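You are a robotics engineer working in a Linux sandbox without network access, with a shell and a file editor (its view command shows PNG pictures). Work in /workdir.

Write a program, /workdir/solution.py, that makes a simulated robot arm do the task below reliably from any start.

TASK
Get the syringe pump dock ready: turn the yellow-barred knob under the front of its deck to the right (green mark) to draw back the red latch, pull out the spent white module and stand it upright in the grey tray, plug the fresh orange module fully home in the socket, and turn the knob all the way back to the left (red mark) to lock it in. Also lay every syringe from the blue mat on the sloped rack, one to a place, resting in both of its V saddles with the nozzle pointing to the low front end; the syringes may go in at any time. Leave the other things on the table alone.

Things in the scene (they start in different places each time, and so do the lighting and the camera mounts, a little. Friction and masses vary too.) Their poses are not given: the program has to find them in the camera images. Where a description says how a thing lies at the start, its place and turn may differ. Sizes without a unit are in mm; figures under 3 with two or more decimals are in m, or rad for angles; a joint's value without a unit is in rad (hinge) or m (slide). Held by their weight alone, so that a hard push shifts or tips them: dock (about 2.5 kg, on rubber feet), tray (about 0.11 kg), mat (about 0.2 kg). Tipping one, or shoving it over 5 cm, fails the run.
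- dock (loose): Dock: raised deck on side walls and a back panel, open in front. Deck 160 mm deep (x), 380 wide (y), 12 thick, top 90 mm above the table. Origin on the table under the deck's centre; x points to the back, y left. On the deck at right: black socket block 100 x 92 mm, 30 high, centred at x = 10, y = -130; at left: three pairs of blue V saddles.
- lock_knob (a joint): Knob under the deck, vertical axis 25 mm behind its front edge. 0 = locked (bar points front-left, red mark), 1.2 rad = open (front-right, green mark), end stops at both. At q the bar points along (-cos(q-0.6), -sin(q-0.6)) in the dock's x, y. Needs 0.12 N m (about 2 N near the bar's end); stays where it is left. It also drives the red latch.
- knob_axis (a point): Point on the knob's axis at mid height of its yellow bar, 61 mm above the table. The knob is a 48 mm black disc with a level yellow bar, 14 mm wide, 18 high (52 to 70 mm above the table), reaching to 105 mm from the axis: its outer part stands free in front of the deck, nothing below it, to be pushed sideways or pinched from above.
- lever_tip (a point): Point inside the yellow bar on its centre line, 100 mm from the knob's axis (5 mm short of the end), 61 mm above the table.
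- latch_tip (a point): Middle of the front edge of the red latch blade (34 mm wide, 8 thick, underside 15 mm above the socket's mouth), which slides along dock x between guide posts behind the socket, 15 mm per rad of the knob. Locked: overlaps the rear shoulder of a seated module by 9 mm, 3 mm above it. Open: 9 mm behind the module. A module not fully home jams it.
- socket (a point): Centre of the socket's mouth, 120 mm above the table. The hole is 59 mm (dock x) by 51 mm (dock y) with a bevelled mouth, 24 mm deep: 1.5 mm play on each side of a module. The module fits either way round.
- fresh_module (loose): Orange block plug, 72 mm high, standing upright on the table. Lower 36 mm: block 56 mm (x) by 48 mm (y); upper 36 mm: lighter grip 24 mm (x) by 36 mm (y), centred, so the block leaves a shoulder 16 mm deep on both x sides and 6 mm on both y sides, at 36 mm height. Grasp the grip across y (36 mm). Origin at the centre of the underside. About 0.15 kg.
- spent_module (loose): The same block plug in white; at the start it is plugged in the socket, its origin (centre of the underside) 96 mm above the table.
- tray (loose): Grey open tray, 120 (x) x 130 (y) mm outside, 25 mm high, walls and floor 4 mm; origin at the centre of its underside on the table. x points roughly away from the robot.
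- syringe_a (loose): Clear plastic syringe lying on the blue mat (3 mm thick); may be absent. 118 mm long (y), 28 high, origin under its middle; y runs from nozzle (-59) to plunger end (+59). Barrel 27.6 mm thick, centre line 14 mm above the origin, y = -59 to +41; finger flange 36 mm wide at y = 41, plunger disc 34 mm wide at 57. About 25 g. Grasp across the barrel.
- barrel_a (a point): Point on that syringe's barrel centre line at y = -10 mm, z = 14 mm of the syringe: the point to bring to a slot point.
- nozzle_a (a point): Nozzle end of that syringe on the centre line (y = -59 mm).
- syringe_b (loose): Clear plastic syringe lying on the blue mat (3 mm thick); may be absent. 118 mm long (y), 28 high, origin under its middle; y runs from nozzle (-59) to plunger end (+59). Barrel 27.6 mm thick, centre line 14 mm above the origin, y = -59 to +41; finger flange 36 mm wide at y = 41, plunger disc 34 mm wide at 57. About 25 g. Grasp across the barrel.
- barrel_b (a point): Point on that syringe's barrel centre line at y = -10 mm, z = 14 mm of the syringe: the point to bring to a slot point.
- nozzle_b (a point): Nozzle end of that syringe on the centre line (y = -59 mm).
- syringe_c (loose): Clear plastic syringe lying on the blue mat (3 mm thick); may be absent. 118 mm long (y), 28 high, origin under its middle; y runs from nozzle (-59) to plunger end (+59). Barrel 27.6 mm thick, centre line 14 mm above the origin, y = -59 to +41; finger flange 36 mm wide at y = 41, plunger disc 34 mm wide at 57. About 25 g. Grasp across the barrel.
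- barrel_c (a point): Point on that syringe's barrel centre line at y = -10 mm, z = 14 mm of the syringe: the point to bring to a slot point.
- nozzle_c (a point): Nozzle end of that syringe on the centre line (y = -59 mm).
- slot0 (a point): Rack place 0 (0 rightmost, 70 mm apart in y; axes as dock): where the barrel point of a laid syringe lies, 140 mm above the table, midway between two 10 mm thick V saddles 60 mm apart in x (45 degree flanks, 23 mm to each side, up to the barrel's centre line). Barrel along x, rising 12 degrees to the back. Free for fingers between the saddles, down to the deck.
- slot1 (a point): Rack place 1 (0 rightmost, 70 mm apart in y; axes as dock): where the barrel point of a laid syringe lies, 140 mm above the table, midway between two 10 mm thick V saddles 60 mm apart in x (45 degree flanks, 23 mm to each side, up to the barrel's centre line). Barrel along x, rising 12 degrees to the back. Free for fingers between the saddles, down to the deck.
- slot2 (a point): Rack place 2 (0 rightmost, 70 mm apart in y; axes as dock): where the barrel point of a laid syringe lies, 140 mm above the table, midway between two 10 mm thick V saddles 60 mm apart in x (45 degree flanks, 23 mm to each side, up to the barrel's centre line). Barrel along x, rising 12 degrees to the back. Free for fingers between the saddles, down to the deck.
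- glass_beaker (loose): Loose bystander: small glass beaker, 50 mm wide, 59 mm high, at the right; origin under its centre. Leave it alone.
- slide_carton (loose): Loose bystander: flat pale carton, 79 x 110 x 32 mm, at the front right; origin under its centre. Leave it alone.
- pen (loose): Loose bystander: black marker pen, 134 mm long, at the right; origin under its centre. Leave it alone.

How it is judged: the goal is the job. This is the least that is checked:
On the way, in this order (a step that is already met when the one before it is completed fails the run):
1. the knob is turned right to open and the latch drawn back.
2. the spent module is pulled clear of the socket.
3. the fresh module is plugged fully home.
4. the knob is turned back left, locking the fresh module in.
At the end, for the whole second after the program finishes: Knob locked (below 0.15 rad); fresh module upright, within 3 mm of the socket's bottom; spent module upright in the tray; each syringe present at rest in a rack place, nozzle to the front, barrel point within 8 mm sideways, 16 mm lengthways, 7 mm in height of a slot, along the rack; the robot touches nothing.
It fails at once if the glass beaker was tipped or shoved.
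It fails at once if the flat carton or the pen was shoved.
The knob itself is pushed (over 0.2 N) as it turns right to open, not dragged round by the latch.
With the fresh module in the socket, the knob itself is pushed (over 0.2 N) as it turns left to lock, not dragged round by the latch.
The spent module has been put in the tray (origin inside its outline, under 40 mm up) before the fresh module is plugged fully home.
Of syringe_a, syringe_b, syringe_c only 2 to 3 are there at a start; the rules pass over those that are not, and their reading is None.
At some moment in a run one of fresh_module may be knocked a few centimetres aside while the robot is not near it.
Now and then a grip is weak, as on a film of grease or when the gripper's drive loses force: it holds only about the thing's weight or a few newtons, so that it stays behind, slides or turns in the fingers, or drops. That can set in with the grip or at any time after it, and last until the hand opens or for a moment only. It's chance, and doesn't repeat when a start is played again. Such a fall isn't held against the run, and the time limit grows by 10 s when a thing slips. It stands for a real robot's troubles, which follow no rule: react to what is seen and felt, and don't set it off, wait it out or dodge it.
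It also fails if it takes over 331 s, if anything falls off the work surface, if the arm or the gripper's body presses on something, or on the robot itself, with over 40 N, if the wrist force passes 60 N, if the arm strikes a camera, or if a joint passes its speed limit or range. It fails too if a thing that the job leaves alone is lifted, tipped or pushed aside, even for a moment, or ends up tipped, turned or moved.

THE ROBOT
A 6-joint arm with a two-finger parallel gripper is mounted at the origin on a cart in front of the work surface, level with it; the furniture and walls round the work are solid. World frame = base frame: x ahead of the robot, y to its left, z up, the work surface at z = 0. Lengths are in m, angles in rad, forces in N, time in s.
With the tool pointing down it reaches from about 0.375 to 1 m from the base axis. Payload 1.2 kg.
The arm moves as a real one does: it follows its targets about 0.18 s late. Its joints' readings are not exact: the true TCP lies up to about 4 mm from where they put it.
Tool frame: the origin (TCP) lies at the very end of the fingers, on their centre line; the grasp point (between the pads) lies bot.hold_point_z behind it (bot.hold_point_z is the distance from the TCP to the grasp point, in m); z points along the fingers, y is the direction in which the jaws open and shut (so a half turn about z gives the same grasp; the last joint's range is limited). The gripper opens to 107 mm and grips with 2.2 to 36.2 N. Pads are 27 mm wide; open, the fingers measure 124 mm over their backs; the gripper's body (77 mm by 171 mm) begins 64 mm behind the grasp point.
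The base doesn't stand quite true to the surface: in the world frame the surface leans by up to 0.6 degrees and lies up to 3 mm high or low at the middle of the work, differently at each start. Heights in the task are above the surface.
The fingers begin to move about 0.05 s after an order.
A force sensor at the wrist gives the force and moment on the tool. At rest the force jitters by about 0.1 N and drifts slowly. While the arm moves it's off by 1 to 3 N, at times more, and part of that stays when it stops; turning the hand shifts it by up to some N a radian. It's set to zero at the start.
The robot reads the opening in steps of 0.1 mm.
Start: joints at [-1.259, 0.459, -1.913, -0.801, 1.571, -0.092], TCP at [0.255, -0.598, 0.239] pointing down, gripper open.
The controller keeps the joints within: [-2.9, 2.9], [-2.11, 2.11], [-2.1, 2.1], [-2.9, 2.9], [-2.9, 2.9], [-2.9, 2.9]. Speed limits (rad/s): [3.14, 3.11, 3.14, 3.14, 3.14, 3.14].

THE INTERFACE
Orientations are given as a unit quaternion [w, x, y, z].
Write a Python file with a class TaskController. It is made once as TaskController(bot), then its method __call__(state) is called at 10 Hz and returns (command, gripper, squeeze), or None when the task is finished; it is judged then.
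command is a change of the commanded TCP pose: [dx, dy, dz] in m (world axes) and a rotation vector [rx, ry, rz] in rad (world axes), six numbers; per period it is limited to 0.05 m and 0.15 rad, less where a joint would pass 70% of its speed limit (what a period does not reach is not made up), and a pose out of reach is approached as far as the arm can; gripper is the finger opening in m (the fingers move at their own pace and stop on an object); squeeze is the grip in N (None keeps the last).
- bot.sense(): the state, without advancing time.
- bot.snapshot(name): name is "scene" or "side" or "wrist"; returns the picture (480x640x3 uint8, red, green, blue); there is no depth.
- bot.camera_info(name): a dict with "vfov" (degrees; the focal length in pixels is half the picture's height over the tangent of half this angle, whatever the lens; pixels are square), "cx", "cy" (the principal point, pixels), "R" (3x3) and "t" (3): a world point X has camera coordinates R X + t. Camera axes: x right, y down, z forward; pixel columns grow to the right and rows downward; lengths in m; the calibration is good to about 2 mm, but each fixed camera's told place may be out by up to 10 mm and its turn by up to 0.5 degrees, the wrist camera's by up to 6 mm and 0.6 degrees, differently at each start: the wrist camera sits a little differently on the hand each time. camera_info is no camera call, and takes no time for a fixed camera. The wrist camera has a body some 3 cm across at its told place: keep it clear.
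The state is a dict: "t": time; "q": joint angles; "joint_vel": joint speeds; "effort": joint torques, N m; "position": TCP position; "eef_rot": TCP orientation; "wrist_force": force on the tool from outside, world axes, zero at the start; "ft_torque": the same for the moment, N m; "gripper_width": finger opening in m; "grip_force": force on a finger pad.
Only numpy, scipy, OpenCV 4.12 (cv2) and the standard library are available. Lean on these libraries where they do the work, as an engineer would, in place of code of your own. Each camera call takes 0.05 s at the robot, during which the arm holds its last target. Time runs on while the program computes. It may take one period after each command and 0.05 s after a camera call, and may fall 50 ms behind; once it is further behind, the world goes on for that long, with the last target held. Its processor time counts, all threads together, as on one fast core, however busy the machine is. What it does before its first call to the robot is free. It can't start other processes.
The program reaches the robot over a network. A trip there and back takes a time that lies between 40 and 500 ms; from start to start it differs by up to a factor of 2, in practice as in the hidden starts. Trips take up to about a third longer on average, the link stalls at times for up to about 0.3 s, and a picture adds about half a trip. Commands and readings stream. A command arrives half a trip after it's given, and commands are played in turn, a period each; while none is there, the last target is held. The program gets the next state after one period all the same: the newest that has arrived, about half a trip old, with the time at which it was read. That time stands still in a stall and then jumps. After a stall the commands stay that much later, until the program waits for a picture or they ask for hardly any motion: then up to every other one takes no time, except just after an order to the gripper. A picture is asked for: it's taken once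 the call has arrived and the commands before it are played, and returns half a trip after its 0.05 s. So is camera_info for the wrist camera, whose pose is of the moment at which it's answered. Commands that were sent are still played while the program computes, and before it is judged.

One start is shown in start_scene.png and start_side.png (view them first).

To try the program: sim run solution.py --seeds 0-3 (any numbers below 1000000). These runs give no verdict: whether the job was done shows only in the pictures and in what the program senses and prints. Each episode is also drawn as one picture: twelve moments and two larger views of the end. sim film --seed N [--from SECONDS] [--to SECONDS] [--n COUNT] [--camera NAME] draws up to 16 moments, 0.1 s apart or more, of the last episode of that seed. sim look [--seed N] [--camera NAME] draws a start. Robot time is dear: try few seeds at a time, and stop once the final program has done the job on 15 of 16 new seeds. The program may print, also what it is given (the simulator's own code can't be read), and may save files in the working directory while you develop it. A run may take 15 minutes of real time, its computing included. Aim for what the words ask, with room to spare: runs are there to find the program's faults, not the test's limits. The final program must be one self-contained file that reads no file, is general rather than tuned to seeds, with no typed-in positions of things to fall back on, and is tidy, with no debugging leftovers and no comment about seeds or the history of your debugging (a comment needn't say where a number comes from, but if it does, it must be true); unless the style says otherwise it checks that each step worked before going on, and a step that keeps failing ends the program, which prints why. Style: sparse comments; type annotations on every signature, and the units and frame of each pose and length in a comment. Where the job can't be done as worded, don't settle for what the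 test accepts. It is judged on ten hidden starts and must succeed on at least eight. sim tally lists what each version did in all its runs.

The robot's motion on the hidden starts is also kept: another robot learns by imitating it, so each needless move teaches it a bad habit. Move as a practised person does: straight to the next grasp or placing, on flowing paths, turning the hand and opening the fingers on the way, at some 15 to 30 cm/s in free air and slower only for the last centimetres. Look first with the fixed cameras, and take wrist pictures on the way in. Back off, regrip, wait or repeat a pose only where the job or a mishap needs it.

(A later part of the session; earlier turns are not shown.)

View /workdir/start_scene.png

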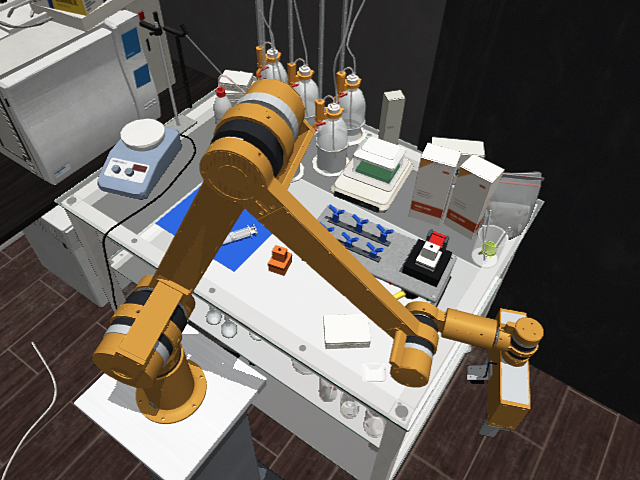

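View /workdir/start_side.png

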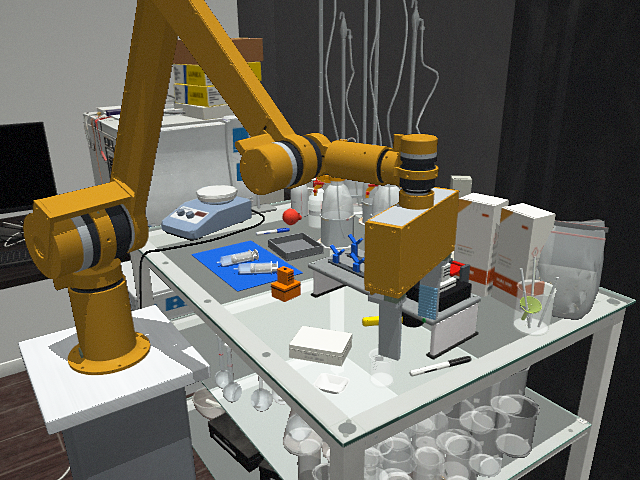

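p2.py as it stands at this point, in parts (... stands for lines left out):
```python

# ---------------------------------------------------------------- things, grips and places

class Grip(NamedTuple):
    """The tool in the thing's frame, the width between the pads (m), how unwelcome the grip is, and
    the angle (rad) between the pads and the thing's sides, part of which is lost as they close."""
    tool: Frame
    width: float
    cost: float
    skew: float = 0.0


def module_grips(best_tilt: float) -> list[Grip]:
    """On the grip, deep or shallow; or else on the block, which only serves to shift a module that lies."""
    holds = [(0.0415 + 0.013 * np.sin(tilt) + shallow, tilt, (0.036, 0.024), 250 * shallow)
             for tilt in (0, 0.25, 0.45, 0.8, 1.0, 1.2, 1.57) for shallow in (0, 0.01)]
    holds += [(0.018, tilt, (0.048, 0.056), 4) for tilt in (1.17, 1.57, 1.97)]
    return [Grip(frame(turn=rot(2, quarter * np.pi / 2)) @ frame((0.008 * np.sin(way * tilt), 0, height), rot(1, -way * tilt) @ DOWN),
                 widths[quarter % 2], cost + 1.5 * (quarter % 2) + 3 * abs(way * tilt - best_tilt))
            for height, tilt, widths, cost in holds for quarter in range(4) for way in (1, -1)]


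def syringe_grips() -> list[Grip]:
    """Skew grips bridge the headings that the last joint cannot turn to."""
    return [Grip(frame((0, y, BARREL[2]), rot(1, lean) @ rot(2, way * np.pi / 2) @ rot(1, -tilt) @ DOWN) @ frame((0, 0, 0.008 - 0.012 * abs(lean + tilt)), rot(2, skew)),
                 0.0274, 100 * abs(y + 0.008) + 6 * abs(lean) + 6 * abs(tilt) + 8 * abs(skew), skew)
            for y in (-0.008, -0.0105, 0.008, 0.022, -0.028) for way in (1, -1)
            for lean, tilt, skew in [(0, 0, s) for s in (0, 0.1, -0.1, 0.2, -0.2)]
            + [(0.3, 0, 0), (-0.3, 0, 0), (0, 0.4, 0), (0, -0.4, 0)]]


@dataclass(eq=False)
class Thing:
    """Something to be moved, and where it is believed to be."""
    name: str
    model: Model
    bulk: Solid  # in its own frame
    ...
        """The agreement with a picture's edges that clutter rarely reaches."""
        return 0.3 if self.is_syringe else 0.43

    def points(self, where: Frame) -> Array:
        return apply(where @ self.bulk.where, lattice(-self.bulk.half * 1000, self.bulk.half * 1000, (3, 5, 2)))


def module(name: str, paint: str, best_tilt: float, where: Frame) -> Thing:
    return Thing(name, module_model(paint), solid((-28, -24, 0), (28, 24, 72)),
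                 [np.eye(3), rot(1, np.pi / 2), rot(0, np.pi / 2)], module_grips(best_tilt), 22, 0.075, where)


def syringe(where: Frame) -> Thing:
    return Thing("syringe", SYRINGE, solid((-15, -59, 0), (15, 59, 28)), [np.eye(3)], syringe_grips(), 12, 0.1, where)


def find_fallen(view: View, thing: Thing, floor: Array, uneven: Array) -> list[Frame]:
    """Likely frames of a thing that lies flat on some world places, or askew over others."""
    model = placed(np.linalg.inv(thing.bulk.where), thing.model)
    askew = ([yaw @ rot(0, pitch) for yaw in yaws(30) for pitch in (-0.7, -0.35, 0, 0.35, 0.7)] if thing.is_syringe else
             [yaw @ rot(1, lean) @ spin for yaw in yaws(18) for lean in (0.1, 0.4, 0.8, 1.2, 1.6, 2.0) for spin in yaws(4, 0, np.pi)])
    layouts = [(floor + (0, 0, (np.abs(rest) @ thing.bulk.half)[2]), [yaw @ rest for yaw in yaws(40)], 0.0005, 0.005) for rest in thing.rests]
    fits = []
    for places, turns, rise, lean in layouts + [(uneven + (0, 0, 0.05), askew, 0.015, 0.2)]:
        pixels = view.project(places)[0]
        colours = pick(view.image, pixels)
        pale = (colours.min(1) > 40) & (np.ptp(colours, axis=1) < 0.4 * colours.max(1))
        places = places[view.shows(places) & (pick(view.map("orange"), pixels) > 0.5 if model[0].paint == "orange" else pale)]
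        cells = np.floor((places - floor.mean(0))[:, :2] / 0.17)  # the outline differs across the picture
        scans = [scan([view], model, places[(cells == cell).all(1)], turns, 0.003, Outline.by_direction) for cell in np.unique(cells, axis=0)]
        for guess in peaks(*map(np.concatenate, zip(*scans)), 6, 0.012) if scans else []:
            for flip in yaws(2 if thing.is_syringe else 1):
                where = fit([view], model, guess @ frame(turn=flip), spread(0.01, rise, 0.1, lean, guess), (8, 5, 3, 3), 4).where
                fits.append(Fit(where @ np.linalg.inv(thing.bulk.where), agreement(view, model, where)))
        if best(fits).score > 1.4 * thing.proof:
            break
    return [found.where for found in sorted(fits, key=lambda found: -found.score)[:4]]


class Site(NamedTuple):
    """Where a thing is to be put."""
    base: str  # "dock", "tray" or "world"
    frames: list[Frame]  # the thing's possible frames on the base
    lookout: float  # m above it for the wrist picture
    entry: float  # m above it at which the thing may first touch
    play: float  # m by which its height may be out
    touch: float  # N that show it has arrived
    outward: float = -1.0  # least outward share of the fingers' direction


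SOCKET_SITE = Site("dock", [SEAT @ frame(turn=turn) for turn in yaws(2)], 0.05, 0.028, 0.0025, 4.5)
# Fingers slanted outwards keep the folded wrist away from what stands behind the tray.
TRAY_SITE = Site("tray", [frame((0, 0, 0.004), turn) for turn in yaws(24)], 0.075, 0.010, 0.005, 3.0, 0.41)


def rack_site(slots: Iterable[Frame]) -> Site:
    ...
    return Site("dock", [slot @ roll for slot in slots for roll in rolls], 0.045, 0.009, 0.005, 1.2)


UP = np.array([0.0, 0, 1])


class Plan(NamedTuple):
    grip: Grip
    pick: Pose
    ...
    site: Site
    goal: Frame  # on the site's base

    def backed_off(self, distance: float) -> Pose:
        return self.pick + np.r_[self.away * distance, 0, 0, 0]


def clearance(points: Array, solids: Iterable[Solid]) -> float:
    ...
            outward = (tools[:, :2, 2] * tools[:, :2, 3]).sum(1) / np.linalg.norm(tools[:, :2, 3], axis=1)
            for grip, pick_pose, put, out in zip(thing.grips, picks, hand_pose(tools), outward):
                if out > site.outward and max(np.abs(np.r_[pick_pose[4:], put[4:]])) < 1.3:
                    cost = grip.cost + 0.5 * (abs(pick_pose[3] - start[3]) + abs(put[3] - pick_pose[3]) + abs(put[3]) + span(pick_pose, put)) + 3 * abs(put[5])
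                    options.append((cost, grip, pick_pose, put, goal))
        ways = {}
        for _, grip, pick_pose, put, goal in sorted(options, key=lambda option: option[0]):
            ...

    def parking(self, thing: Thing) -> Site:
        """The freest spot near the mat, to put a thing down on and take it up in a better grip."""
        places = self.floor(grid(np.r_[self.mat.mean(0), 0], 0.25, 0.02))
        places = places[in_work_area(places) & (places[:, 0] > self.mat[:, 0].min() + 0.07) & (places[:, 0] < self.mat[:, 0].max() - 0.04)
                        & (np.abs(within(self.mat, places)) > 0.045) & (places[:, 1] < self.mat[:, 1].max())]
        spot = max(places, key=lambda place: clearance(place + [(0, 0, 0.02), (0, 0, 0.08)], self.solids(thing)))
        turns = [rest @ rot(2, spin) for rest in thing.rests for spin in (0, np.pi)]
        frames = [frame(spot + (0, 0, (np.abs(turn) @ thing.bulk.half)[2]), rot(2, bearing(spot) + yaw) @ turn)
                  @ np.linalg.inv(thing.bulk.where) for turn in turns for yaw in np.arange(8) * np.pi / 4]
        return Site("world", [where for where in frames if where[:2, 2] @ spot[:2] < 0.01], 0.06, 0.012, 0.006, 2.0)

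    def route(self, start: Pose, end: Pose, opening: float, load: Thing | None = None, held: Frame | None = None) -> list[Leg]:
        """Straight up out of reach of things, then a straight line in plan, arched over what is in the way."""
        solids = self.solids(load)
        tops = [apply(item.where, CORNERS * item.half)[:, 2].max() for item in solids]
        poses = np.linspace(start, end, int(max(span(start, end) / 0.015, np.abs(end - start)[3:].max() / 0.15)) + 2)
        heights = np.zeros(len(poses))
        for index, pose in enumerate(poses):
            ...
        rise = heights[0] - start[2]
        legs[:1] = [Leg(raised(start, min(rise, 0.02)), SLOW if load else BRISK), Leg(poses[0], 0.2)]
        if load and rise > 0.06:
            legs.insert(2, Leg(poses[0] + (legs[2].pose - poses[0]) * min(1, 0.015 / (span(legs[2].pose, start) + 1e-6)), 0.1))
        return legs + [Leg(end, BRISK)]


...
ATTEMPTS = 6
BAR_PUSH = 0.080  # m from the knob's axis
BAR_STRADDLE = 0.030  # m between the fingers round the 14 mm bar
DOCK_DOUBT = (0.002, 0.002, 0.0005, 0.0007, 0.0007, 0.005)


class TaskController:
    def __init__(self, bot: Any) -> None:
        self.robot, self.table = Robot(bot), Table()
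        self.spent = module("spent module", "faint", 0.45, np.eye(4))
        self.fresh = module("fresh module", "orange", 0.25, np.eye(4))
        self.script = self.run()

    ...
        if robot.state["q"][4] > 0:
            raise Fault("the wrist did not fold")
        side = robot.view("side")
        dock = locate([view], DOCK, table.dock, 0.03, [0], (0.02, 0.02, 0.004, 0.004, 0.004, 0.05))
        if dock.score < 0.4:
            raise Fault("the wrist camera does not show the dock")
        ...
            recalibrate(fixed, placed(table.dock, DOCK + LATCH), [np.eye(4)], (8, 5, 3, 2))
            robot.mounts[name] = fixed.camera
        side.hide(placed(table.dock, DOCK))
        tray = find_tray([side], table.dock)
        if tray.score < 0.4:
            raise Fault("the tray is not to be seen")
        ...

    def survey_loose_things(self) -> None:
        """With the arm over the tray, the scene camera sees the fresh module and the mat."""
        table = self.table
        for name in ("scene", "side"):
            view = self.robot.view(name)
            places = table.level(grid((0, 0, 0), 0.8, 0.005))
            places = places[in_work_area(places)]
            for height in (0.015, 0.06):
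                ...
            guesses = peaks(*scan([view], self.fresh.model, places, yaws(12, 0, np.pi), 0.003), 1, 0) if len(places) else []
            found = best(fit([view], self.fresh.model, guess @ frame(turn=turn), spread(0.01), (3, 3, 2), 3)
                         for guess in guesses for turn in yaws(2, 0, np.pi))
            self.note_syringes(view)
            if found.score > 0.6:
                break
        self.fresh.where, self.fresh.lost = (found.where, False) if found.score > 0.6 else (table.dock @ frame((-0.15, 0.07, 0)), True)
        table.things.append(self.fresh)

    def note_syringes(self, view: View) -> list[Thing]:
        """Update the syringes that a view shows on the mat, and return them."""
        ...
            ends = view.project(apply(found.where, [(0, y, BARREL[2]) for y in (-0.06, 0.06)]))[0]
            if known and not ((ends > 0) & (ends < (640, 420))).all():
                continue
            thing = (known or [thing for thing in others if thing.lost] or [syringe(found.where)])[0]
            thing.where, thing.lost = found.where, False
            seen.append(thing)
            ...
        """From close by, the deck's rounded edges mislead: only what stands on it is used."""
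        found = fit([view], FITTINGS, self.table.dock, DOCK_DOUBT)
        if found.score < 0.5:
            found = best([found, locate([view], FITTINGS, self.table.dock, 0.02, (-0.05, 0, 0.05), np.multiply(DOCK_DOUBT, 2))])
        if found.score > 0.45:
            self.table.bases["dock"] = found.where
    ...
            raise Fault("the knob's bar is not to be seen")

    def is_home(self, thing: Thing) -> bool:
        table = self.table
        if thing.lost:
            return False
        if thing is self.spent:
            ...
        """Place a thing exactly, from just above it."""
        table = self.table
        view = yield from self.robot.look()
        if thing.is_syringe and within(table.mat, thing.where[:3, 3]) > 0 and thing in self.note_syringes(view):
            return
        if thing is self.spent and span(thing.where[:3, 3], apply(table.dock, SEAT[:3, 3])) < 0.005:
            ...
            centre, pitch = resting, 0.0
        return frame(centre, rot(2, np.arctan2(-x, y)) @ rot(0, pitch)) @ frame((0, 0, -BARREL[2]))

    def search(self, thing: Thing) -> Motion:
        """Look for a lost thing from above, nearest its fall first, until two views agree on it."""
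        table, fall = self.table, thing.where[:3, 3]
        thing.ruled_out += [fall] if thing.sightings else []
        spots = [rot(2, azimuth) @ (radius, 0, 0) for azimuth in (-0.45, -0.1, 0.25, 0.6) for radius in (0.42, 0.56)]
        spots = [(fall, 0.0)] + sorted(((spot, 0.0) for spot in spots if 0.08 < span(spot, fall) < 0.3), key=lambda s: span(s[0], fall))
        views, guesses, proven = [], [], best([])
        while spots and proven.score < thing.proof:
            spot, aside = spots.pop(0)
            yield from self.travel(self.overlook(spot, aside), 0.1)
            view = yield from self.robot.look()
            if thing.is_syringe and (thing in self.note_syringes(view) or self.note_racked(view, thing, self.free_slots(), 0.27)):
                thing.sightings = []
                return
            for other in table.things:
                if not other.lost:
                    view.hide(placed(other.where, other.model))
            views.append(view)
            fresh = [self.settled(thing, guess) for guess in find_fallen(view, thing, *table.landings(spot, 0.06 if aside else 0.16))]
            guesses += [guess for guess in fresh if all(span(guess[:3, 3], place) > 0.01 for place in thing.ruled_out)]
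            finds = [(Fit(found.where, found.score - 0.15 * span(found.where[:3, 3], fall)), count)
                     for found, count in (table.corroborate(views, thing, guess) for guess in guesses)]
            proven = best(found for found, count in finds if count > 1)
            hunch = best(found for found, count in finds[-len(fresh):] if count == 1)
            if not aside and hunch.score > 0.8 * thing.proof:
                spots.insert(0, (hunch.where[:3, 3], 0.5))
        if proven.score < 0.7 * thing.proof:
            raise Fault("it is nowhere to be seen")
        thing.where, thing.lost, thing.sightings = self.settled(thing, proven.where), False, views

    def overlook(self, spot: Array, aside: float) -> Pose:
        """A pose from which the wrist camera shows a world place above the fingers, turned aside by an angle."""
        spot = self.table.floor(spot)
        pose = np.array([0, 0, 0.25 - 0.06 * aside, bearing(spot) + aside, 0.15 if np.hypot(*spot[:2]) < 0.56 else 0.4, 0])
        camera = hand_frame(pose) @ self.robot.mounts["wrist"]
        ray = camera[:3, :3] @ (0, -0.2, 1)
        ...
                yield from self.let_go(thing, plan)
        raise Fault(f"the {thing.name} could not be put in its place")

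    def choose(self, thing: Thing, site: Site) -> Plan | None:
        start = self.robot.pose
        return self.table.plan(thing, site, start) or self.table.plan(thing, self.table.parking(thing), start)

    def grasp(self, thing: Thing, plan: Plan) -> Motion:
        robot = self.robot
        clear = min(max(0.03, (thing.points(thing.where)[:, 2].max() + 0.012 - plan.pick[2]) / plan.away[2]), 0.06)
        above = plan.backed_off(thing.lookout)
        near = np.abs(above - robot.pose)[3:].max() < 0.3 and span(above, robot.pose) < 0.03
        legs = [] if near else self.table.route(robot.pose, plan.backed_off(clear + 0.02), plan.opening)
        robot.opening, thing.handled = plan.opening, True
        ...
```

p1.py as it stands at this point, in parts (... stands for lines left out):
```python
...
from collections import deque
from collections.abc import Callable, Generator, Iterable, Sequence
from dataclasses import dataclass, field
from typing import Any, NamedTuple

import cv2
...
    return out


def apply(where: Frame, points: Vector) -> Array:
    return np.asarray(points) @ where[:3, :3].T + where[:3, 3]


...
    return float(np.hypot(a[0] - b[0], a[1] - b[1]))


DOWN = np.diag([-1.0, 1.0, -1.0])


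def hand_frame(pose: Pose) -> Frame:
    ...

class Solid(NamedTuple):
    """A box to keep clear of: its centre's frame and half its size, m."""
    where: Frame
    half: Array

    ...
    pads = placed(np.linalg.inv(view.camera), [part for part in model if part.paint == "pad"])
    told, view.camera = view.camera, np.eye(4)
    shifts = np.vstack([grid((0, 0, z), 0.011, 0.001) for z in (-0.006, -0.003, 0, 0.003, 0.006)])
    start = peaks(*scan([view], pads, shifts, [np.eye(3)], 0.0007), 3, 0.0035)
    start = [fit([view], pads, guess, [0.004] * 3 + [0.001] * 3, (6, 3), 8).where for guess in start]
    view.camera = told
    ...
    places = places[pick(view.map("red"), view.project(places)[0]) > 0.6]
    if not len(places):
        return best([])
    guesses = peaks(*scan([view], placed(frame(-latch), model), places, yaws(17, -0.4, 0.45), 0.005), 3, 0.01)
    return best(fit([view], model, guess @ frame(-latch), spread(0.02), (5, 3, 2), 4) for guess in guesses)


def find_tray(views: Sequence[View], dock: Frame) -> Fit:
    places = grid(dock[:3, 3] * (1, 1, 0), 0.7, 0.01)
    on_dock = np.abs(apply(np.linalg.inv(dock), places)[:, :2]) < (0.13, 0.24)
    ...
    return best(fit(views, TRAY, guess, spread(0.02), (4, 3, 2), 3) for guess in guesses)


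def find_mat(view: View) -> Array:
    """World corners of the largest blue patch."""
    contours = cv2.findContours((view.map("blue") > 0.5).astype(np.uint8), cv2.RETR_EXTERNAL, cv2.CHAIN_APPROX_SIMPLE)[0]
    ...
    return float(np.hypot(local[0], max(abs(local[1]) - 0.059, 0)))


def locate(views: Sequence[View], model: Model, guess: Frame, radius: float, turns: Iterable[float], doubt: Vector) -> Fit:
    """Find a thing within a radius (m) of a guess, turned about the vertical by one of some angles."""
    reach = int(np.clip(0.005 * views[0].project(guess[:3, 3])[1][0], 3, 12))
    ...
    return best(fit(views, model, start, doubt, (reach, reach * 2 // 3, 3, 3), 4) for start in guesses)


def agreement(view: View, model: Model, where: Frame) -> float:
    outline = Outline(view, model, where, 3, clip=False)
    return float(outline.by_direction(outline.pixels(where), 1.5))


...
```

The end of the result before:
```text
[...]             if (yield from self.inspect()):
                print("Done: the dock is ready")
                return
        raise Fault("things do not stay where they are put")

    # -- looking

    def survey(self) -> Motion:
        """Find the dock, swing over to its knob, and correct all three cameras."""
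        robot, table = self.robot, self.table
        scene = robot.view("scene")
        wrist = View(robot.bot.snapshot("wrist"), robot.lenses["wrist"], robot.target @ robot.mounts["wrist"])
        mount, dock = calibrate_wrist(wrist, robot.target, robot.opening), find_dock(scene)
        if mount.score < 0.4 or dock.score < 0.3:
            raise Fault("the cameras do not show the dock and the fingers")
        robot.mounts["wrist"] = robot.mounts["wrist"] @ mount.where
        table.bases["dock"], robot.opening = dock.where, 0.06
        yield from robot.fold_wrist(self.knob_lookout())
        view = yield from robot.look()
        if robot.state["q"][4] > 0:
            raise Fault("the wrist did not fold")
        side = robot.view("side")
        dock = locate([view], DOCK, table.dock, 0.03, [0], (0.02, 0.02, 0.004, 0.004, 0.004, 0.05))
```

```bash
cd /workdir && python3 - <<'E'
def sub(s,a,b):
    assert s.count(a)==1,(s.count(a),a)
    return s.replace(a,b)
def between(s,a,b,new):
    i=s.index(a);return s[:i]+new+s[s.index(b,i):]
s=open('p2.py').read()
s=between(s,"class Grip(","@dataclass",'''class Grip(NamedTuple):
    tool: Frame  # in the thing's frame
    width: float  # m between the pads
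    cost: float
    skew: float = 0.0  # rad between the pads and the thing's sides; closing may take some of it out


def module_grips(best_tilt: float) -> list[Grip]:
    """On the grip, deep or shallow; or else on the block, which only serves to shift a module that lies."""
    holds = [(0.0415 + 0.013 * np.sin(tilt) + shallow, tilt, (0.036, 0.024), 250 * shallow)  # height m, rad, widths m, cost
             for tilt in (0, 0.25, 0.45, 0.8, 1.0, 1.2, 1.57) for shallow in (0, 0.01)]
    holds += [(0.018, tilt, (0.048, 0.056), 4) for tilt in (1.17, 1.57, 1.97)]
    grips = []
    for (height, lean, widths, cost), quarter in product(holds, range(4)):
        for tilt in {lean, -lean}:
            tool = frame(turn=rot(2, quarter * np.pi / 2)) @ frame((0.008 * np.sin(tilt), 0, height), rot(1, -tilt) @ DOWN)
            grips.append(Grip(tool, widths[quarter % 2], cost + 1.5 * (quarter % 2) + 3 * abs(tilt - best_tilt)))
    return grips


def syringe_grips() -> list[Grip]:
    """Across the barrel, either way round; skew grips bridge headings that the last joint cannot turn to."""
    slants = [(0, 0, skew) for skew in (0, 0.1, -0.1, 0.2, -0.2)] + [(0.3, 0, 0), (-0.3, 0, 0), (0, 0.4, 0), (0, -0.4, 0)]
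    grips = []
    for y, way, (roll, tilt, skew) in product((-0.008, -0.0105, 0.008, 0.022, -0.028), (1, -1), slants):  # y: m along it
        on_axis = frame((0, y, BARREL[2]), rot(1, roll) @ rot(2, way * np.pi / 2) @ rot(1, -tilt) @ DOWN)
        tool = on_axis @ frame((0, 0, 0.008 - 0.012 * abs(roll + tilt)), rot(2, skew))
        grips.append(Grip(tool, 0.0274, 100 * abs(y + 0.008) + 6 * abs(roll + tilt) + 8 * abs(skew), skew))
    return grips


''')
s=between(s,"    def points(self, where","class Site(",'''    def points(self, where: Frame) -> Array:
        """World points on its bulk, if it lay in this frame."""
        return apply(where @ self.bulk.where, lattice(-self.bulk.half * 1000, self.bulk.half * 1000, (3, 5, 2)))

    def middle_height(self, rest: Array) -> float:
        """Of its bulk above the surface that it lies on, m."""
        return (np.abs(rest) @ self.bulk.half)[2]


def module(name: str, paint: str, best_tilt: float) -> Thing:
    rests = [np.eye(3), rot(1, np.pi / 2), rot(0, np.pi / 2)]
    return Thing(name, module_model(paint), solid((-28, -24, 0), (28, 24, 72)), rests, module_grips(best_tilt), 22, 0.075)


def syringe() -> Thing:
    return Thing("syringe", SYRINGE, solid((-15, -59, 0), (15, 59, 28)), [np.eye(3)], syringe_grips(), 12, 0.1)


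def likely_frames(view: View, model: Model, places: Array, turns: Sequence[Array]) -> list[Frame]:
    """The best few frames for a model that is centred on one of some world places."""
    pixels = view.project(places)[0]
    colours = pick(view.image, pixels)
    pale = (colours.min(1) > 40) & (np.ptp(colours, axis=1) < 0.4 * colours.max(1))
    places = places[view.shows(places) & (pick(view.map("orange"), pixels) > 0.5 if model[0].paint == "orange" else pale)]
    if not len(places):
        return []
    cells = np.floor((places - places.mean(0))[:, :2] / 0.17)  # the outline differs across the picture
    scans = [scan(view, model, places[(cells == cell).all(1)], turns, 0.003, Outline.by_direction)
             for cell in np.unique(cells, axis=0)]
    return peaks(*map(np.concatenate, zip(*scans)), 6, 0.012)


def find_fallen(view: View, thing: Thing, floor: Array, uneven: Array) -> list[Frame]:
    """Likely frames of a thing that lies flat on some world places, or askew over others."""
    centring = np.linalg.inv(thing.bulk.where)
    model, fits = placed(centring, thing.model), []
    if thing.is_syringe:
        askew = [yaw @ rot(0, pitch) for yaw, pitch in product(yaws(30), (-0.7, -0.35, 0, 0.35, 0.7))]
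    else:
        askew = [yaw @ rot(1, lean) @ spin for yaw, lean, spin in product(yaws(18), np.arange(0.1, 2.1, 0.38), yaws(4, 0, np.pi))]
    layouts = [(floor + UP * thing.middle_height(rest), [yaw @ rest for yaw in yaws(40)], 0.0005, 0.005) for rest in thing.rests]
    for places, turns, rise, lean in layouts + [(uneven + UP * 0.05, askew, 0.015, 0.2)]:
        for guess, flip in product(likely_frames(view, model, places, turns), yaws(2 if thing.is_syringe else 1)):
            where = fit([view], model, guess @ frame(turn=flip), spread(0.01, rise, 0.1, lean, guess), (8, 5, 3, 3), 4).where
            fits.append(Fit(where @ centring, agreement(view, model, where)))
        if best(fits).score > 1.4 * thing.proof:
            break
    return [found.where for found in sorted(fits, key=lambda found: -found.score)[:4]]


''')
s=sub(s,"    where: Frame\n    lost: bool","    where: Frame = field(default_factory=frame)\n    lost: bool")
s=sub(s,'"faint", 0.45, np.eye(4))','"faint", 0.45)');s=sub(s,'"orange", 0.25, np.eye(4))','"orange", 0.25)')
s=sub(s,"[syringe(found.where)]","[syringe()]")
s=sub(s,'UP = np.array([0.0, 0, 1])\n\n\n','')
s=sub(s,"    def backed_off(self, distance: float) -> Pose:\n","    def backed_off(self, distance: float) -> Pose:\n        \"\"\"The hand a distance (m) short of the pick.\"\"\"\n")
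s=sub(s,'''                    cost = grip.cost + 0.5 * (abs(pick_pose[3] - start[3]) + abs(put[3] - pick_pose[3]) + abs(put[3]) + span(pick_pose, put)) + 3 * abs(put[5])
''','''                    turning = abs(pick_pose[3] - start[3]) + abs(put[3] - pick_pose[3]) + abs(put[3])
                    cost = grip.cost + 0.5 * (turning + span(pick_pose, put)) + 3 * abs(put[5])
''')
s=between(s,"        places = self.floor(grid(np.r_[self.mat","    def route",'''        places = self.floor(grid(np.r_[self.mat.mean(0), 0], 0.25, 0.02))
        (near, _), (far, left) = self.mat.min(0), self.mat.max(0)
        places = places[(places[:, 0] > near + 0.07) & (places[:, 0] < far - 0.04) & (places[:, 1] < left)
                        & (np.abs(within(self.mat, places)) > 0.045)]
        solids = self.solids(thing)
        spot = max(places, key=lambda place: clearance(place + np.outer((0.02, 0.08), UP), solids))
        frames = [frame(spot + UP * thing.middle_height(rest), rot(2, bearing(spot)) @ yaw @ rest @ spin)
                  @ np.linalg.inv(thing.bulk.where) for rest, spin, yaw in product(thing.rests, yaws(2), yaws(8))]
        return Site("world", [where for where in frames if where[:2, 2] @ spot[:2] < 0.01], 0.06, 0.012, 0.006, 2.0)

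''')
s=sub(s,'''"""Straight up out of reach of things, then a straight line in plan, arched over what is in the way."""''',
'''"""Straight up out of reach of things, then a straight line in plan, arched over what is in the way.

        opening is the fingers' (m), and held is the load in the tool frame.
        """''')
s=sub(s,'''            legs.insert(2, Leg(poses[0] + (legs[2].pose - poses[0]) * min(1, 0.015 / (span(legs[2].pose, start) + 1e-6)), 0.1))
''','''            share = min(1, 0.015 / (span(legs[2].pose, start) + 1e-6))  # a slow start keeps the blended corner tight
            legs.insert(2, Leg(poses[0] + (legs[2].pose - poses[0]) * share, 0.1))
''')
s=sub(s,"DOCK_DOUBT = (0.002, 0.002, 0.0005, 0.0007, 0.0007, 0.005)","DOCK_DOUBT = spread(0.002, 0.0005, 0.005, 0.0007)")
s=sub(s,"np.multiply(DOCK_DOUBT, 2)","2 * DOCK_DOUBT")
s=sub(s,'''        self.fresh.where, self.fresh.lost = (found.where, False) if found.score > 0.6 else (table.dock @ frame((-0.15, 0.07, 0)), True)
        table.things.append(self.fresh)
''','''        if not found.score:
            raise Fault("the fresh module is not to be seen")
        self.fresh.where, self.fresh.lost = found.where, found.score <= 0.6
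        if self.fresh not in table.things:
            table.things.append(self.fresh)
''')
s=sub(s,'''        table = self.table
        for name in ("scene", "side"):
''','''        table, found = self.table, best([])
        for name in ("scene", "side"):
''')
s=between(s,'''            places = table.level(grid((0, 0, 0), 0.8, 0.005))''',"            self.note_syringes(view)\n            if found","""            found = best([found, find_fresh(view, self.fresh.model, table.level(grid((0, 0, 0), 0.8, 0.005)))])
""")
s=between(s,"    def choose","    def grasp",'''    def choose(self, thing: Thing, site: Site) -> Plan | None:
        """A plan for the site, or else for a stop on the way."""
        if plan := self.table.plan(thing, site, self.robot.pose):
            return plan
        if self.fresh not in self.table.things:
            self.survey_loose_things()
        return self.table.plan(thing, self.table.parking(thing), self.robot.pose)

''')
s=between(s,"    def search","    def overlook",'''    def search(self, thing: Thing) -> Motion:
        """Look for a lost thing from above, nearest its fall first, until two views agree on it."""
        table, fall = self.table, thing.where[:3, 3]
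        if thing.sightings:
            thing.ruled_out.append(fall)
        round_about = [rot(2, azimuth) @ (radius, 0, 0) for azimuth, radius in product((-0.45, -0.1, 0.25, 0.6), (0.42, 0.56))]
        round_about = sorted((spot for spot in round_about if 0.08 < span(spot, fall) < 0.3), key=lambda spot: span(spot, fall))
        looks = deque((spot, 0.0) for spot in [fall, *round_about])  # world place, and the angle to see it from aside
        views, guesses, proven = [], [], best([])
        while looks and proven.score < thing.proof:
            spot, aside = looks.popleft()
            yield from self.travel(self.overlook(spot, aside), 0.1)
            view = yield from self.robot.look()
            if thing.is_syringe and (thing in self.note_syringes(view) or self.note_racked(view, thing, self.free_slots(), 0.27)):
                thing.sightings = []
                return
            for other in table.things:
                if not other.lost:
                    view.hide(placed(other.where, other.model))
            views.append(view)
            new = [self.settled(thing, guess) for guess in find_fallen(view, thing, *table.landings(spot, 0.06 if aside else 0.16))]
            known = len(guesses)
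            guesses += [guess for guess in new if all(span(guess[:3, 3], place) > 0.01 for place in thing.ruled_out)]
            finds = [(found._replace(score=found.score - 0.15 * span(found.where[:3, 3], fall)), count)
                     for found, count in (table.corroborate(views, thing, guess) for guess in guesses)]
            proven = best(found for found, count in finds if count > 1)
            hunch = best(found for found, count in finds[known:] if count == 1)
            if not aside and hunch.score > 0.8 * thing.proof:
                looks.appendleft((hunch.where[:3, 3], 0.5))
        if proven.score < 0.7 * thing.proof:
            raise Fault("it is nowhere to be seen")
        thing.where, thing.lost, thing.sightings = self.settled(thing, proven.where), False, views

''')
s=s.replace("scan([view], ","scan(view, ").replace("locate([view], ","locate(view, ").replace("find_tray([side], ","find_tray(side, ")
open('p2.py','w').write(s)

s=open('p1.py').read()
s=sub(s,"from typing import","from itertools import product\nfrom typing import")
s=sub(s,"DOWN = np.diag([-1.0, 1.0, -1.0])\n","UP = np.array([0.0, 0.0, 1.0])\nDOWN = np.diag([-1.0, 1.0, -1.0])  # the tool's axes in the world with the fingers down\n")
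s=between(s,"def scan(","def peaks",'''def scan(view: View, model: Model, places: Array, turns: Sequence[Array], slack: float,
         measure: Callable[[Outline, Array, float], Array] = Outline.by_contrast) -> tuple[Array, Array]:
    """Best outline score at each world place, and the frame that gives it; slack (m) is the places' coarseness."""
    scores, middle = np.zeros((len(turns), len(places))), np.median(places, axis=0)
    scale = view.project(middle)[1][0]
    for row, turn in zip(scores, turns):
        outline = Outline(view, model, frame(middle, turn), max(4.0, 0.008 * scale), clip=False)
        pixels = view.project(places[:, None] + outline.points @ turn.T)[0] + outline.pads
        row += measure(outline, pixels, max(1.5, slack * scale))
    return scores.max(0), np.array([frame(place, turns[i]) for place, i in zip(places, scores.argmax(0))])


''')
s=between(s,"def find_tray","def find_mat",'''def find_tray(view: View, dock: Frame) -> Fit:
    places = grid(dock[:3, 3] * (1, 1, 0), 0.7, 0.01)
    on_dock = np.abs(apply(np.linalg.inv(dock), places)[:, :2]) < (0.13, 0.24)
    colours = pick(view.image, view.project(places + UP * 0.012)[0])
    places = places[in_work_area(places) & ~on_dock.all(1) & (np.ptp(colours, axis=1) < 0.25 * colours.max(1) + 8)]
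    guesses = peaks(*scan(view, TRAY, places, yaws(7, -0.6, 0.8), 0.005), 3, 0.03)
    return best(fit([view], TRAY, guess, spread(0.02), (4, 3, 2), 3) for guess in guesses)


def find_fresh(view: View, model: Model, places: Array) -> Fit:
    """The orange module, upright on one of some world places."""
    places = places[in_work_area(places)]
    for height in (0.015, 0.06):
        places = places[pick(view.map("orange"), view.project(places + UP * height)[0]) > 0.5]
    guesses = peaks(*scan(view, model, places, yaws(12, 0, np.pi), 0.003), 1, 0) if len(places) else []
    return best(fit([view], model, guess @ frame(turn=turn), spread(0.01), (3, 3, 2), 3)
                for guess, turn in product(guesses, yaws(2, 0, np.pi)))


''')
s=between(s,"def locate(","def agreement",'''def locate(view: View, model: Model, guess: Frame, radius: float, turns: Iterable[float], doubt: Vector) -> Fit:
    """Find a thing within a radius (m) of a guess, turned about the vertical by one of some angles."""
    reach = int(np.clip(0.005 * view.project(guess[:3, 3])[1][0], 3, 12))
    turned = [rot(2, angle) @ guess[:3, :3] for angle in turns]
    guesses = peaks(*scan(view, model, grid(guess[:3, 3], radius, 0.004), turned, 0.003), 2, 0.006)
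    return best(fit([view], model, start, doubt, (reach, reach * 2 // 3, 3, 3), 4) for start in guesses)


''')
s=sub(s,"def agreement(view: View, model: Model, where: Frame) -> float:\n",'def agreement(view: View, model: Model, where: Frame) -> float:\n    """How closely edges in the picture follow a model\'s outline, up to 1."""\n')
s=s.replace("scan([view], ","scan(view, ")
open('p1.py','w').write(s)
E
cat p1.py p2.py > sol.py; awk 'length>130{print FILENAME": "FNR": "length}' sol.py | wc -l;  sed -n '/# -- looking/,$p' p2.py
```

```text
11
    # -- looking

    def survey(self) -> Motion:
        """Find the dock, swing over to its knob, and correct all three cameras."""
        robot, table = self.robot, self.table
        scene = robot.view("scene")
        wrist = View(robot.bot.snapshot("wrist"), robot.lenses["wrist"], robot.target @ robot.mounts["wrist"])
        mount, dock = calibrate_wrist(wrist, robot.target, robot.opening), find_dock(scene)
        if mount.score < 0.4 or dock.score < 0.3:
            raise Fault("the cameras do not show the dock and the fingers")
        robot.mounts["wrist"] = robot.mounts["wrist"] @ mount.where
        table.bases["dock"], robot.opening = dock.where, 0.06
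        yield from robot.fold_wrist(self.knob_lookout())
        view = yield from robot.look()
        if robot.state["q"][4] > 0:
            raise Fault("the wrist did not fold")
        side = robot.view("side")
        dock = locate(view, DOCK, table.dock, 0.03, [0], (0.02, 0.02, 0.004, 0.004, 0.004, 0.05))
        if dock.score < 0.4:
            raise Fault("the wrist camera does not show the dock")
        table.bases["dock"] = dock.where
        self.read_knob(view)
        table.heights.append(apply(table.dock, SEAT[:3, 3] * (1, 1, 0)))
        self.spent.where = table.dock @ SEAT
        table.things.append(self.spent)
        for name, fixed in (("scene", scene), ("side", side)):
            recalibrate(fixed, placed(table.dock, DOCK + LATCH), [np.eye(4)], (8, 5, 3, 2))
            robot.mounts[name] = fixed.camera
        side.hide(placed(table.dock, DOCK))
        tray = find_tray(side, table.dock)
        if tray.score < 0.4:
            raise Fault("the tray is not to be seen")
        table.bases["tray"] = frame(table.level(tray.where[:3, 3]), tray.where[:3, :3])
        table.mat = find_mat(side)

    def survey_loose_things(self) -> None:
        """With the arm over the tray, the scene camera sees the fresh module and the mat."""
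        table, found = self.table, best([])
        for name in ("scene", "side"):
            view = self.robot.view(name)
            found = best([found, find_fresh(view, self.fresh.model, table.level(grid((0, 0, 0), 0.8, 0.005)))])
            self.note_syringes(view)
            if found.score > 0.6:
                break
        if not found.score:
            raise Fault("the fresh module is not to be seen")
        self.fresh.where, self.fresh.lost = found.where, found.score <= 0.6
        if self.fresh not in table.things:
            table.things.append(self.fresh)

    def note_syringes(self, view: View) -> list[Thing]:
        """Update the syringes that a view shows on the mat, and return them."""
        table, seen = self.table, []
        for found in find_syringes(view, table.mat, lambda places: table.level(places, 0.003)):
            others = [thing for thing in table.things if thing.is_syringe and thing not in seen]
            known = [thing for thing in others if gap_between(found.where, thing.where) < 0.022 and thing.where[2, 3] < 0.05]
            ends = view.project(apply(found.where, [(0, y, BARREL[2]) for y in (-0.06, 0.06)]))[0]
            if known and not ((ends > 0) & (ends < (640, 420))).all():
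                continue
            thing = (known or [thing for thing in others if thing.lost] or [syringe()])[0]
            thing.where, thing.lost = found.where, False
            seen.append(thing)
            if thing not in table.things:
                table.things.append(thing)
        return seen

    def update_dock(self, view: View) -> None:
        """From close by, the deck's rounded edges mislead: only what stands on it is used."""
        found = fit([view], FITTINGS, self.table.dock, DOCK_DOUBT)
        if found.score < 0.5:
            found = best([found, locate(view, FITTINGS, self.table.dock, 0.02, (-0.05, 0, 0.05), 2 * DOCK_DOUBT)])
        if found.score > 0.45:
            self.table.bases["dock"] = found.where

    def read_knob(self, view: View) -> None:
        self.table.knob = knob_angle(view, self.table.dock)
        if np.isnan(self.table.knob):
            raise Fault("the knob's bar is not to be seen")

    def is_home(self, thing: Thing) -> bool:
        table = self.table
        if thing.lost:
            return False
        if thing is self.spent:
            local = np.linalg.inv(table.bases["tray"]) @ thing.where
            return bool((np.abs(local[:3, 3]) < (0.04, 0.045, 0.012)).all() and local[2, 2] > 0.995)
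        if thing is self.fresh:
            local = np.linalg.inv(table.dock @ SEAT) @ thing.where
            return bool((np.abs(local[:3, 3]) < (0.005, 0.005, 0.0025)).all() and local[2, 2] > 0.997)
        locals_ = [np.linalg.inv(table.dock @ slot) @ thing.where for slot in SLOTS]
        return any((np.abs(apply(local, BARREL) - BARREL) < (0.005, 0.012, 0.006)).all() and local[1, 1] > 0.99 for local in locals_)

    def free_slots(self) -> list[Frame]:
        racked = [thing.where[:3, 3] for thing in self.table.things if thing.is_syringe and self.is_home(thing)]
        return [slot for slot in SLOTS if all(span(place, apply(self.table.dock, slot[:3, 3])) > 0.035 for place in racked)]

    def note_racked(self, view: View, thing: Thing, slots: Iterable[Frame], proof: float) -> bool:
        """Whether a view shows a syringe in one of some slots (dock frame); if so, the thing is noted there."""
        slots = [self.table.dock @ slot for slot in slots]
        wheres = [locate(view, thing.model, slot, 0.014, [0], (0.01, 0.003, 0.001, 0.01, 0.01, 0.02)).where
                  for slot in slots if view.shows(thing.points(slot)).mean() > 0.5]
        found = best(Fit(where, agreement(view, thing.model, where)) for where in wheres)
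        if found.score > proof:
            thing.where, thing.lost = found.where, False
        return found.score > proof

    def inspect(self) -> Motion:
        """Rise clear and look the work over; whatever is amiss is noted for another round."""
        robot, table = self.robot, self.table
        racked = [thing for thing in table.things if thing.is_syringe]
        middle, back = np.mean([thing.where[:3, 3] for thing in racked] or [robot.pose[:3]], axis=0), bearing(table.dock[:3, 0])
        poses = [np.r_[middle[:2], 0.235, heading, 0.2 * np.cos(heading - back), 0] for heading in np.linspace(robot.pose[3], back, 12)]
        yield from self.travel(next((pose for pose in poses if reachable(pose, raised(pose, -0.05))), poses[-1]), 0.1)
        view = yield from robot.look()
        self.update_dock(view)
        for thing in racked:
            slot = min(SLOTS, key=lambda slot: span(thing.where[:3, 3], apply(table.dock, slot[:3, 3])))
            thing.lost = not self.note_racked(view, thing, [slot], 0.2)
        fixed = [robot.view("side"), robot.view("scene")]
        self.note_syringes(fixed[0])
        top = module_model("faint", 22)
        self.spent.lost = all(agreement(view, top, fit([view], top, self.spent.where, spread(0.003, turn=0.05), (3, 2), 3).where) < 0.3
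                              for view in fixed)
        return all(self.is_home(thing) for thing in table.things if thing is not self.fresh)

    def sight(self, thing: Thing) -> Motion:
        """Place a thing exactly, from just above it."""
        table = self.table
        view = yield from self.robot.look()
        if thing.is_syringe and within(table.mat, thing.where[:3, 3]) > 0 and thing in self.note_syringes(view):
            return
        if thing is self.spent and span(thing.where[:3, 3], apply(table.dock, SEAT[:3, 3])) < 0.005:
            self.update_dock(view)
            found = fit([view], module_model("light", 28.5), table.dock @ SEAT, (0.001, 0.001, 0.001, 0.003, 0.003, 0.02))
        elif thing.sightings:
            thing.sightings.append(view)
            found = table.corroborate(thing.sightings, thing, thing.where)[0]
        else:
            found = locate(view, thing.model, thing.where, 0.07, np.arange(12) * np.pi / 12, spread(0.01, guess=thing.where))
        if found.score < (0.75 * thing.proof if thing.sightings else 0.5):
            thing.lost = True
            raise Fault("it is not where it was")
        thing.where = self.settled(thing, found.where)
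        if thing is self.fresh and not thing.sightings and abs(found.where[2, 3]) < 0.008 and within(table.mat, found.where[:3, 3]) < -0.04:
            table.heights.append(found.where[:3, 3])

    def settled(self, thing: Thing, where: Frame) -> Frame:
        """A syringe's frame with its x axis level, and resting on the surface if it nearly does."""
        if not thing.is_syringe:
            return where
        centre, (x, y, z) = apply(where, (0, 0, BARREL[2])), where[:3, 1]
        pitch, resting = np.arcsin(z), self.table.floor(centre) + (0, 0, BARREL[2])
        if abs(pitch) < 0.1 and -0.015 < centre[2] - resting[2] < 0.007:
            centre, pitch = resting, 0.0
        return frame(centre, rot(2, np.arctan2(-x, y)) @ rot(0, pitch)) @ frame((0, 0, -BARREL[2]))

    def search(self, thing: Thing) -> Motion:
        """Look for a lost thing from above, nearest its fall first, until two views agree on it."""
        table, fall = self.table, thing.where[:3, 3]
        if thing.sightings:
            thing.ruled_out.append(fall)
        round_about = [rot(2, azimuth) @ (radius, 0, 0) for azimuth, radius in product((-0.45, -0.1, 0.25, 0.6), (0.42, 0.56))]
        round_about = sorted((spot for spot in round_about if 0.08 < span(spot, fall) < 0.3), key=lambda spot: span(spot, fall))
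        looks = deque((spot, 0.0) for spot in [fall, *round_about])  # world place, and the angle to see it from aside
        views, guesses, proven = [], [], best([])
        while looks and proven.score < thing.proof:
            spot, aside = looks.popleft()
            yield from self.travel(self.overlook(spot, aside), 0.1)
            view = yield from self.robot.look()
            if thing.is_syringe and (thing in self.note_syringes(view) or self.note_racked(view, thing, self.free_slots(), 0.27)):
                thing.sightings = []
                return
            for other in table.things:
                if not other.lost:
                    view.hide(placed(other.where, other.model))
            views.append(view)
            new = [self.settled(thing, guess) for guess in find_fallen(view, thing, *table.landings(spot, 0.06 if aside else 0.16))]
            known = len(guesses)
            guesses += [guess for guess in new if all(span(guess[:3, 3], place) > 0.01 for place in thing.ruled_out)]
            finds = [(found._replace(score=found.score - 0.15 * span(found.where[:3, 3], fall)), count)
                     for found, count in (table.corroborate(views, thing, guess) for guess in guesses)]
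            proven = best(found for found, count in finds if count > 1)
            hunch = best(found for found, count in finds[known:] if count == 1)
            if not aside and hunch.score > 0.8 * thing.proof:
                looks.appendleft((hunch.where[:3, 3], 0.5))
        if proven.score < 0.7 * thing.proof:
            raise Fault("it is nowhere to be seen")
        thing.where, thing.lost, thing.sightings = self.settled(thing, proven.where), False, views

    def overlook(self, spot: Array, aside: float) -> Pose:
        """A pose from which the wrist camera shows a world place above the fingers, turned aside by an angle."""
        spot = self.table.floor(spot)
        pose = np.array([0, 0, 0.25 - 0.06 * aside, bearing(spot) + aside, 0.15 if np.hypot(*spot[:2]) < 0.56 else 0.4, 0])
        camera = hand_frame(pose) @ self.robot.mounts["wrist"]
        ray = camera[:3, :3] @ (0, -0.2, 1)
        place = (spot - camera[:3, 3] - ray * (spot[2] - camera[2, 3]) / ray[2])[:2]
        pose[:2] = place * np.clip(np.hypot(*place), 0.42, 0.68) / np.hypot(*place)
        return pose

    def in_hand(self, view: View, thing: Thing, grip: Grip) -> Frame:
        """The thing in the tool frame; it may have slid between the pads, and turned about their axis."""
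        tool, held = self.robot.target, np.linalg.inv(grip.tool)
        model, twist = (placed(held, SYRINGE_IN_HAND), 0.04) if thing.is_syringe else (placed(held, thing.model), 0.003)
        found = best(fit([view], model, tool @ frame(turn=rot(2, angle)), (0.003, 0.003, 0.003, 0.003, 0.02, twist), (12, 6, 3, 3))
                     for angle in {0, grip.skew / 2, grip.skew})
        if found.score < 0.75:
            slides = apply(tool, grid((0, 0, 0), 0.028, 0.0035)[:, [0, 2, 1]])
            guesses = peaks(*scan(view, model, slides, [tool[:3, :3] @ rot(1, 0.14 * step) for step in range(-10, 11)], 0.002), 1, 0)
            slipped = best(fit([view], model, guess, (0.005, 0.005, 0.005, 0.01, 0.1, twist), (12, 8, 4, 3)) for guess in guesses)
            found = slipped if slipped.score > found.score + 0.15 else found
        if found.score < 0.35:
            raise Fault("its place in the fingers is unclear")
        view.hide(placed(found.where, model))
        change = np.linalg.inv(tool) @ found.where
        slide, (skew, pitch, _) = change[:3, 3] * (1, 0, 1), Rotation.from_matrix(change[:3, :3]).as_euler("ZYX")
        if thing.is_syringe:  # the saddles forgive small shifts, and a clear barrel's distance is not seen well
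            slide, pitch = (slide[0] - np.clip(slide[0], -0.006, 0.006), 0, 0), pitch * (abs(pitch) > 0.06)
        return frame(slide, rot(2, skew * (abs(skew) > 0.03)) @ rot(1, pitch)) @ held

    # -- moving

    def travel(self, end: Pose, opening: float) -> Motion:
        """Take the empty hand to a pose, setting the fingers once they are clear."""
        legs = self.table.route(self.robot.pose, end, max(self.robot.opening, min(opening, 0.06)))
        yield from self.robot.follow(*legs[:2], *[leg._replace(opening=opening) for leg in legs[2:]])

    def bar_pose(self, angle: float, aside: float = 0) -> Pose:
        """The fingers astride the bar at a knob angle, shifted by aside (m) towards open."""
        bar = bar_frame(self.table.dock, angle)
        return np.r_[apply(bar, (-BAR_PUSH, -aside, -0.005)), bearing(bar[:3, 0]), 0.25, 0]

    def knob_lookout(self) -> Pose:
        angle = self.table.knob
        return self.bar_pose(angle) + np.r_[self.table.dock[:3, 0] * 0.03 + (0, 0, 0.13), (0.6 - angle) / 2, 0.05, 0]

    def turn_knob(self, stop: float) -> Motion:
        """Come down astride the bar and push it to an end stop with one finger. The dock gives way
        to little more force than the knob does, so the push goes by place and the camera checks it."""
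        robot, table = self.robot, self.table
        way = 1 if stop else -1
        lead = way * (BAR_STRADDLE - 0.014) / 2
        down = self.bar_pose(table.knob)
        legs = [Leg(raised(down, 0.035), 0.22, BAR_STRADDLE), Leg(down, 0.08), Leg(self.bar_pose(table.knob, lead / 2), 0.03)]
        for extra in (0.001, 0.003, 0.005):
            arc = [Leg(self.bar_pose(angle, lead), 0.1) for angle in np.linspace(table.knob, stop - way * 0.05, 8)[1:]]
            yield from robot.follow(*legs, *arc, Leg(self.bar_pose(stop, lead + way * extra), GENTLE))
            yield from robot.wait(1)
            self.read_knob(robot.view("wrist"))
            if way * (stop - table.knob) < 0.05:
                yield from robot.follow(Leg(self.bar_pose(stop, lead / 2), SLOW))
                return
            legs = []
        raise Fault(f"the knob sticks at {table.knob:.2f} rad")

    def plug_in(self) -> Motion:
        """Seat the fresh module, and check it on the way to the knob."""
        table = self.table
        for _ in range(ATTEMPTS):
            yield from self.deliver(self.fresh, SOCKET_SITE)
            yield from self.travel(self.knob_lookout(), 0.06)
            view = yield from self.robot.look()
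            self.update_dock(view)
            self.read_knob(view)
            found = fit([view], module_model("orange", 28.5), table.dock @ SEAT, (0.0005, 0.0005, 0.01, 0.02, 0.02, 0.01), (12, 8, 4, 3))
            self.fresh.where, self.fresh.lost = found.where, found.score < 0.4
            if self.is_home(self.fresh):
                return
            print("The fresh module is not home: trying again")
        raise Fault("the fresh module does not go home")

    def deliver(self, thing: Thing, site: Site) -> Motion:
        """Take a thing from wherever it is to a site."""
        for _ in range(ATTEMPTS):
            plan = None
            self.robot.trail.clear()
            try:
                if thing.lost and thing.is_syringe and not thing.handled:
                    self.table.things.remove(thing)
                    return
                if thing.lost:
                    yield from self.search(thing)
                    if self.is_home(thing):
                        return
                plan = self.choose(thing, site)
                yield from (self.travel(plan.backed_off(thing.lookout), plan.opening) if plan else
                            self.travel(self.overlook(thing.where[:3, 3], 0.25), 0.08))
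                yield from self.sight(thing)
                plan = self.choose(thing, site)
                if plan is None:
                    print(f"There is no room to grasp the {thing.name}")
                    break
                yield from self.grasp(thing, plan)
                yield from self.put(thing, plan)
                if plan.site is site and not thing.lost:
                    return
            except Fault as fault:
                print(f"Trouble with the {thing.name}: {fault}")
                yield from self.let_go(thing, plan)
        raise Fault(f"the {thing.name} could not be put in its place")

    def choose(self, thing: Thing, site: Site) -> Plan | None:
        """A plan for the site, or else for a stop on the way."""
        if plan := self.table.plan(thing, site, self.robot.pose):
            return plan
        if self.fresh not in self.table.things:
            self.survey_loose_things()
        return self.table.plan(thing, self.table.parking(thing), self.robot.pose)

    def grasp(self, thing: Thing, plan: Plan) -> Motion:
        robot = self.robot
        clear = min(max(0.03, (thing.points(thing.where)[:, 2].max() + 0.012 - plan.pick[2]) / plan.away[2]), 0.06)
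        above = plan.backed_off(thing.lookout)
        near = np.abs(above - robot.pose)[3:].max() < 0.3 and span(above, robot.pose) < 0.03
        legs = [] if near else self.table.route(robot.pose, plan.backed_off(clear + 0.02), plan.opening)
        robot.opening, thing.handled = plan.opening, True
        if (yield from robot.follow(*legs, Leg(plan.backed_off(clear), BRISK), Leg(plan.backed_off(0.008), SLOW, feel=5),
                                    Leg(plan.pick, 0.04, feel=5))):
            raise Fault("the fingers landed on something")
        width = yield from robot.close(thing.squeeze)
        if not -0.003 < width - plan.grip.width < 0.003 + 0.03 * abs(plan.grip.skew):
            thing.lost = bool(thing.sightings)
            raise Fault(f"the fingers closed to {width * 1000:.0f} mm")
        robot.grasp_width = width
        thing.sightings, thing.ruled_out = [], []

    def put(self, thing: Thing, plan: Plan) -> Motion:
        """Carry the thing to its site, see how it and the site lie, and lower it until it is felt to arrive."""
        robot, table, site = self.robot, self.table, plan.site
        held = np.linalg.inv(plan.grip.tool)

        def arrival() -> Pose:
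            return hand_pose(table.bases[site.base] @ plan.goal @ np.linalg.inv(held))
        out = Leg(plan.backed_off(0.05) if plan.away[2] < 0.99 else robot.pose, SLOW)
        yield from robot.follow(out, *table.route(out.pose, raised(arrival(), site.lookout), plan.grip.width, thing, held))
        for _ in range(3):
            view = yield from robot.look()
            if trouble := robot.grip_trouble():
                raise Fault(trouble)
            held = self.in_hand(view, thing, plan.grip)
            if site.base == "dock":
                self.update_dock(view)
            elif site.base == "tray":
                tray = locate(view, TRAY, table.bases["tray"], 0.04, (-0.1, 0, 0.1), spread(0.02, 0.0001))
                table.bases["tray"] = tray.where if tray.score > 0.4 else table.bases["tray"]
            down, opening = arrival(), plan.grip.width + 0.014
            if not reachable(down, spare=0.015) or clearance(hand_points(down, plan.grip.width), table.solids(thing)) == 0:
                raise Fault("it has turned too far in the fingers")
            firm = max(site.touch, 4.0)
            touched = yield from robot.follow(Leg(raised(down, site.entry + 0.012), 0.1), Leg(raised(down, site.entry), SLOW, feel=firm),
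                                              Leg(raised(down, site.play), GENTLE, feel=firm),
                                              Leg(raised(down, -site.play - 0.002), CREEP, feel=site.touch))
            short = robot.pose[2] - down[2]
            if not touched or short < site.play + 0.0025:
                thing.where, thing.lost = table.bases[site.base] @ plan.goal, site.base == "tray" and not touched
                if site.base == "tray" and touched:
                    table.heights.append((robot.target @ held)[:3, 3] - (0, 0, 0.004))
                yield from robot.release(opening)
                return
            print(f"The {thing.name} stopped {short * 1000:.0f} mm short: looking again")
            yield from robot.follow(Leg(raised(down, site.lookout), SLOW))
        raise Fault("it does not go down into its place")

    def let_go(self, thing: Thing, plan: Plan | None) -> Motion:
        """After a fault: put the thing back if it is still in hand, or else work out where it went."""
        robot = self.robot
        if robot.grasp_width:
            try:
                near = span(robot.pose, plan.pick) < 0.01
                above = plan.backed_off(0.07)
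                legs = [] if near else self.table.route(robot.pose, above, plan.grip.width, thing, np.linalg.inv(plan.grip.tool))
                yield from robot.follow(*legs, Leg(plan.pick, 0.04, feel=6))
                thing.lost = not near
                robot.trail.clear()
            except Fault as fault:
                print(f"Trouble putting it back: {fault}")
        if robot.trail and span(robot.trail[-1], plan.pick) > 0.01:
            landing = robot.trail[-1] + (robot.trail[-1] - robot.trail[0]) * (1, 1, 0)
            thing.where, thing.lost = frame(landing), True
        if robot.opening == 0:
            yield from robot.release(plan.opening)
```

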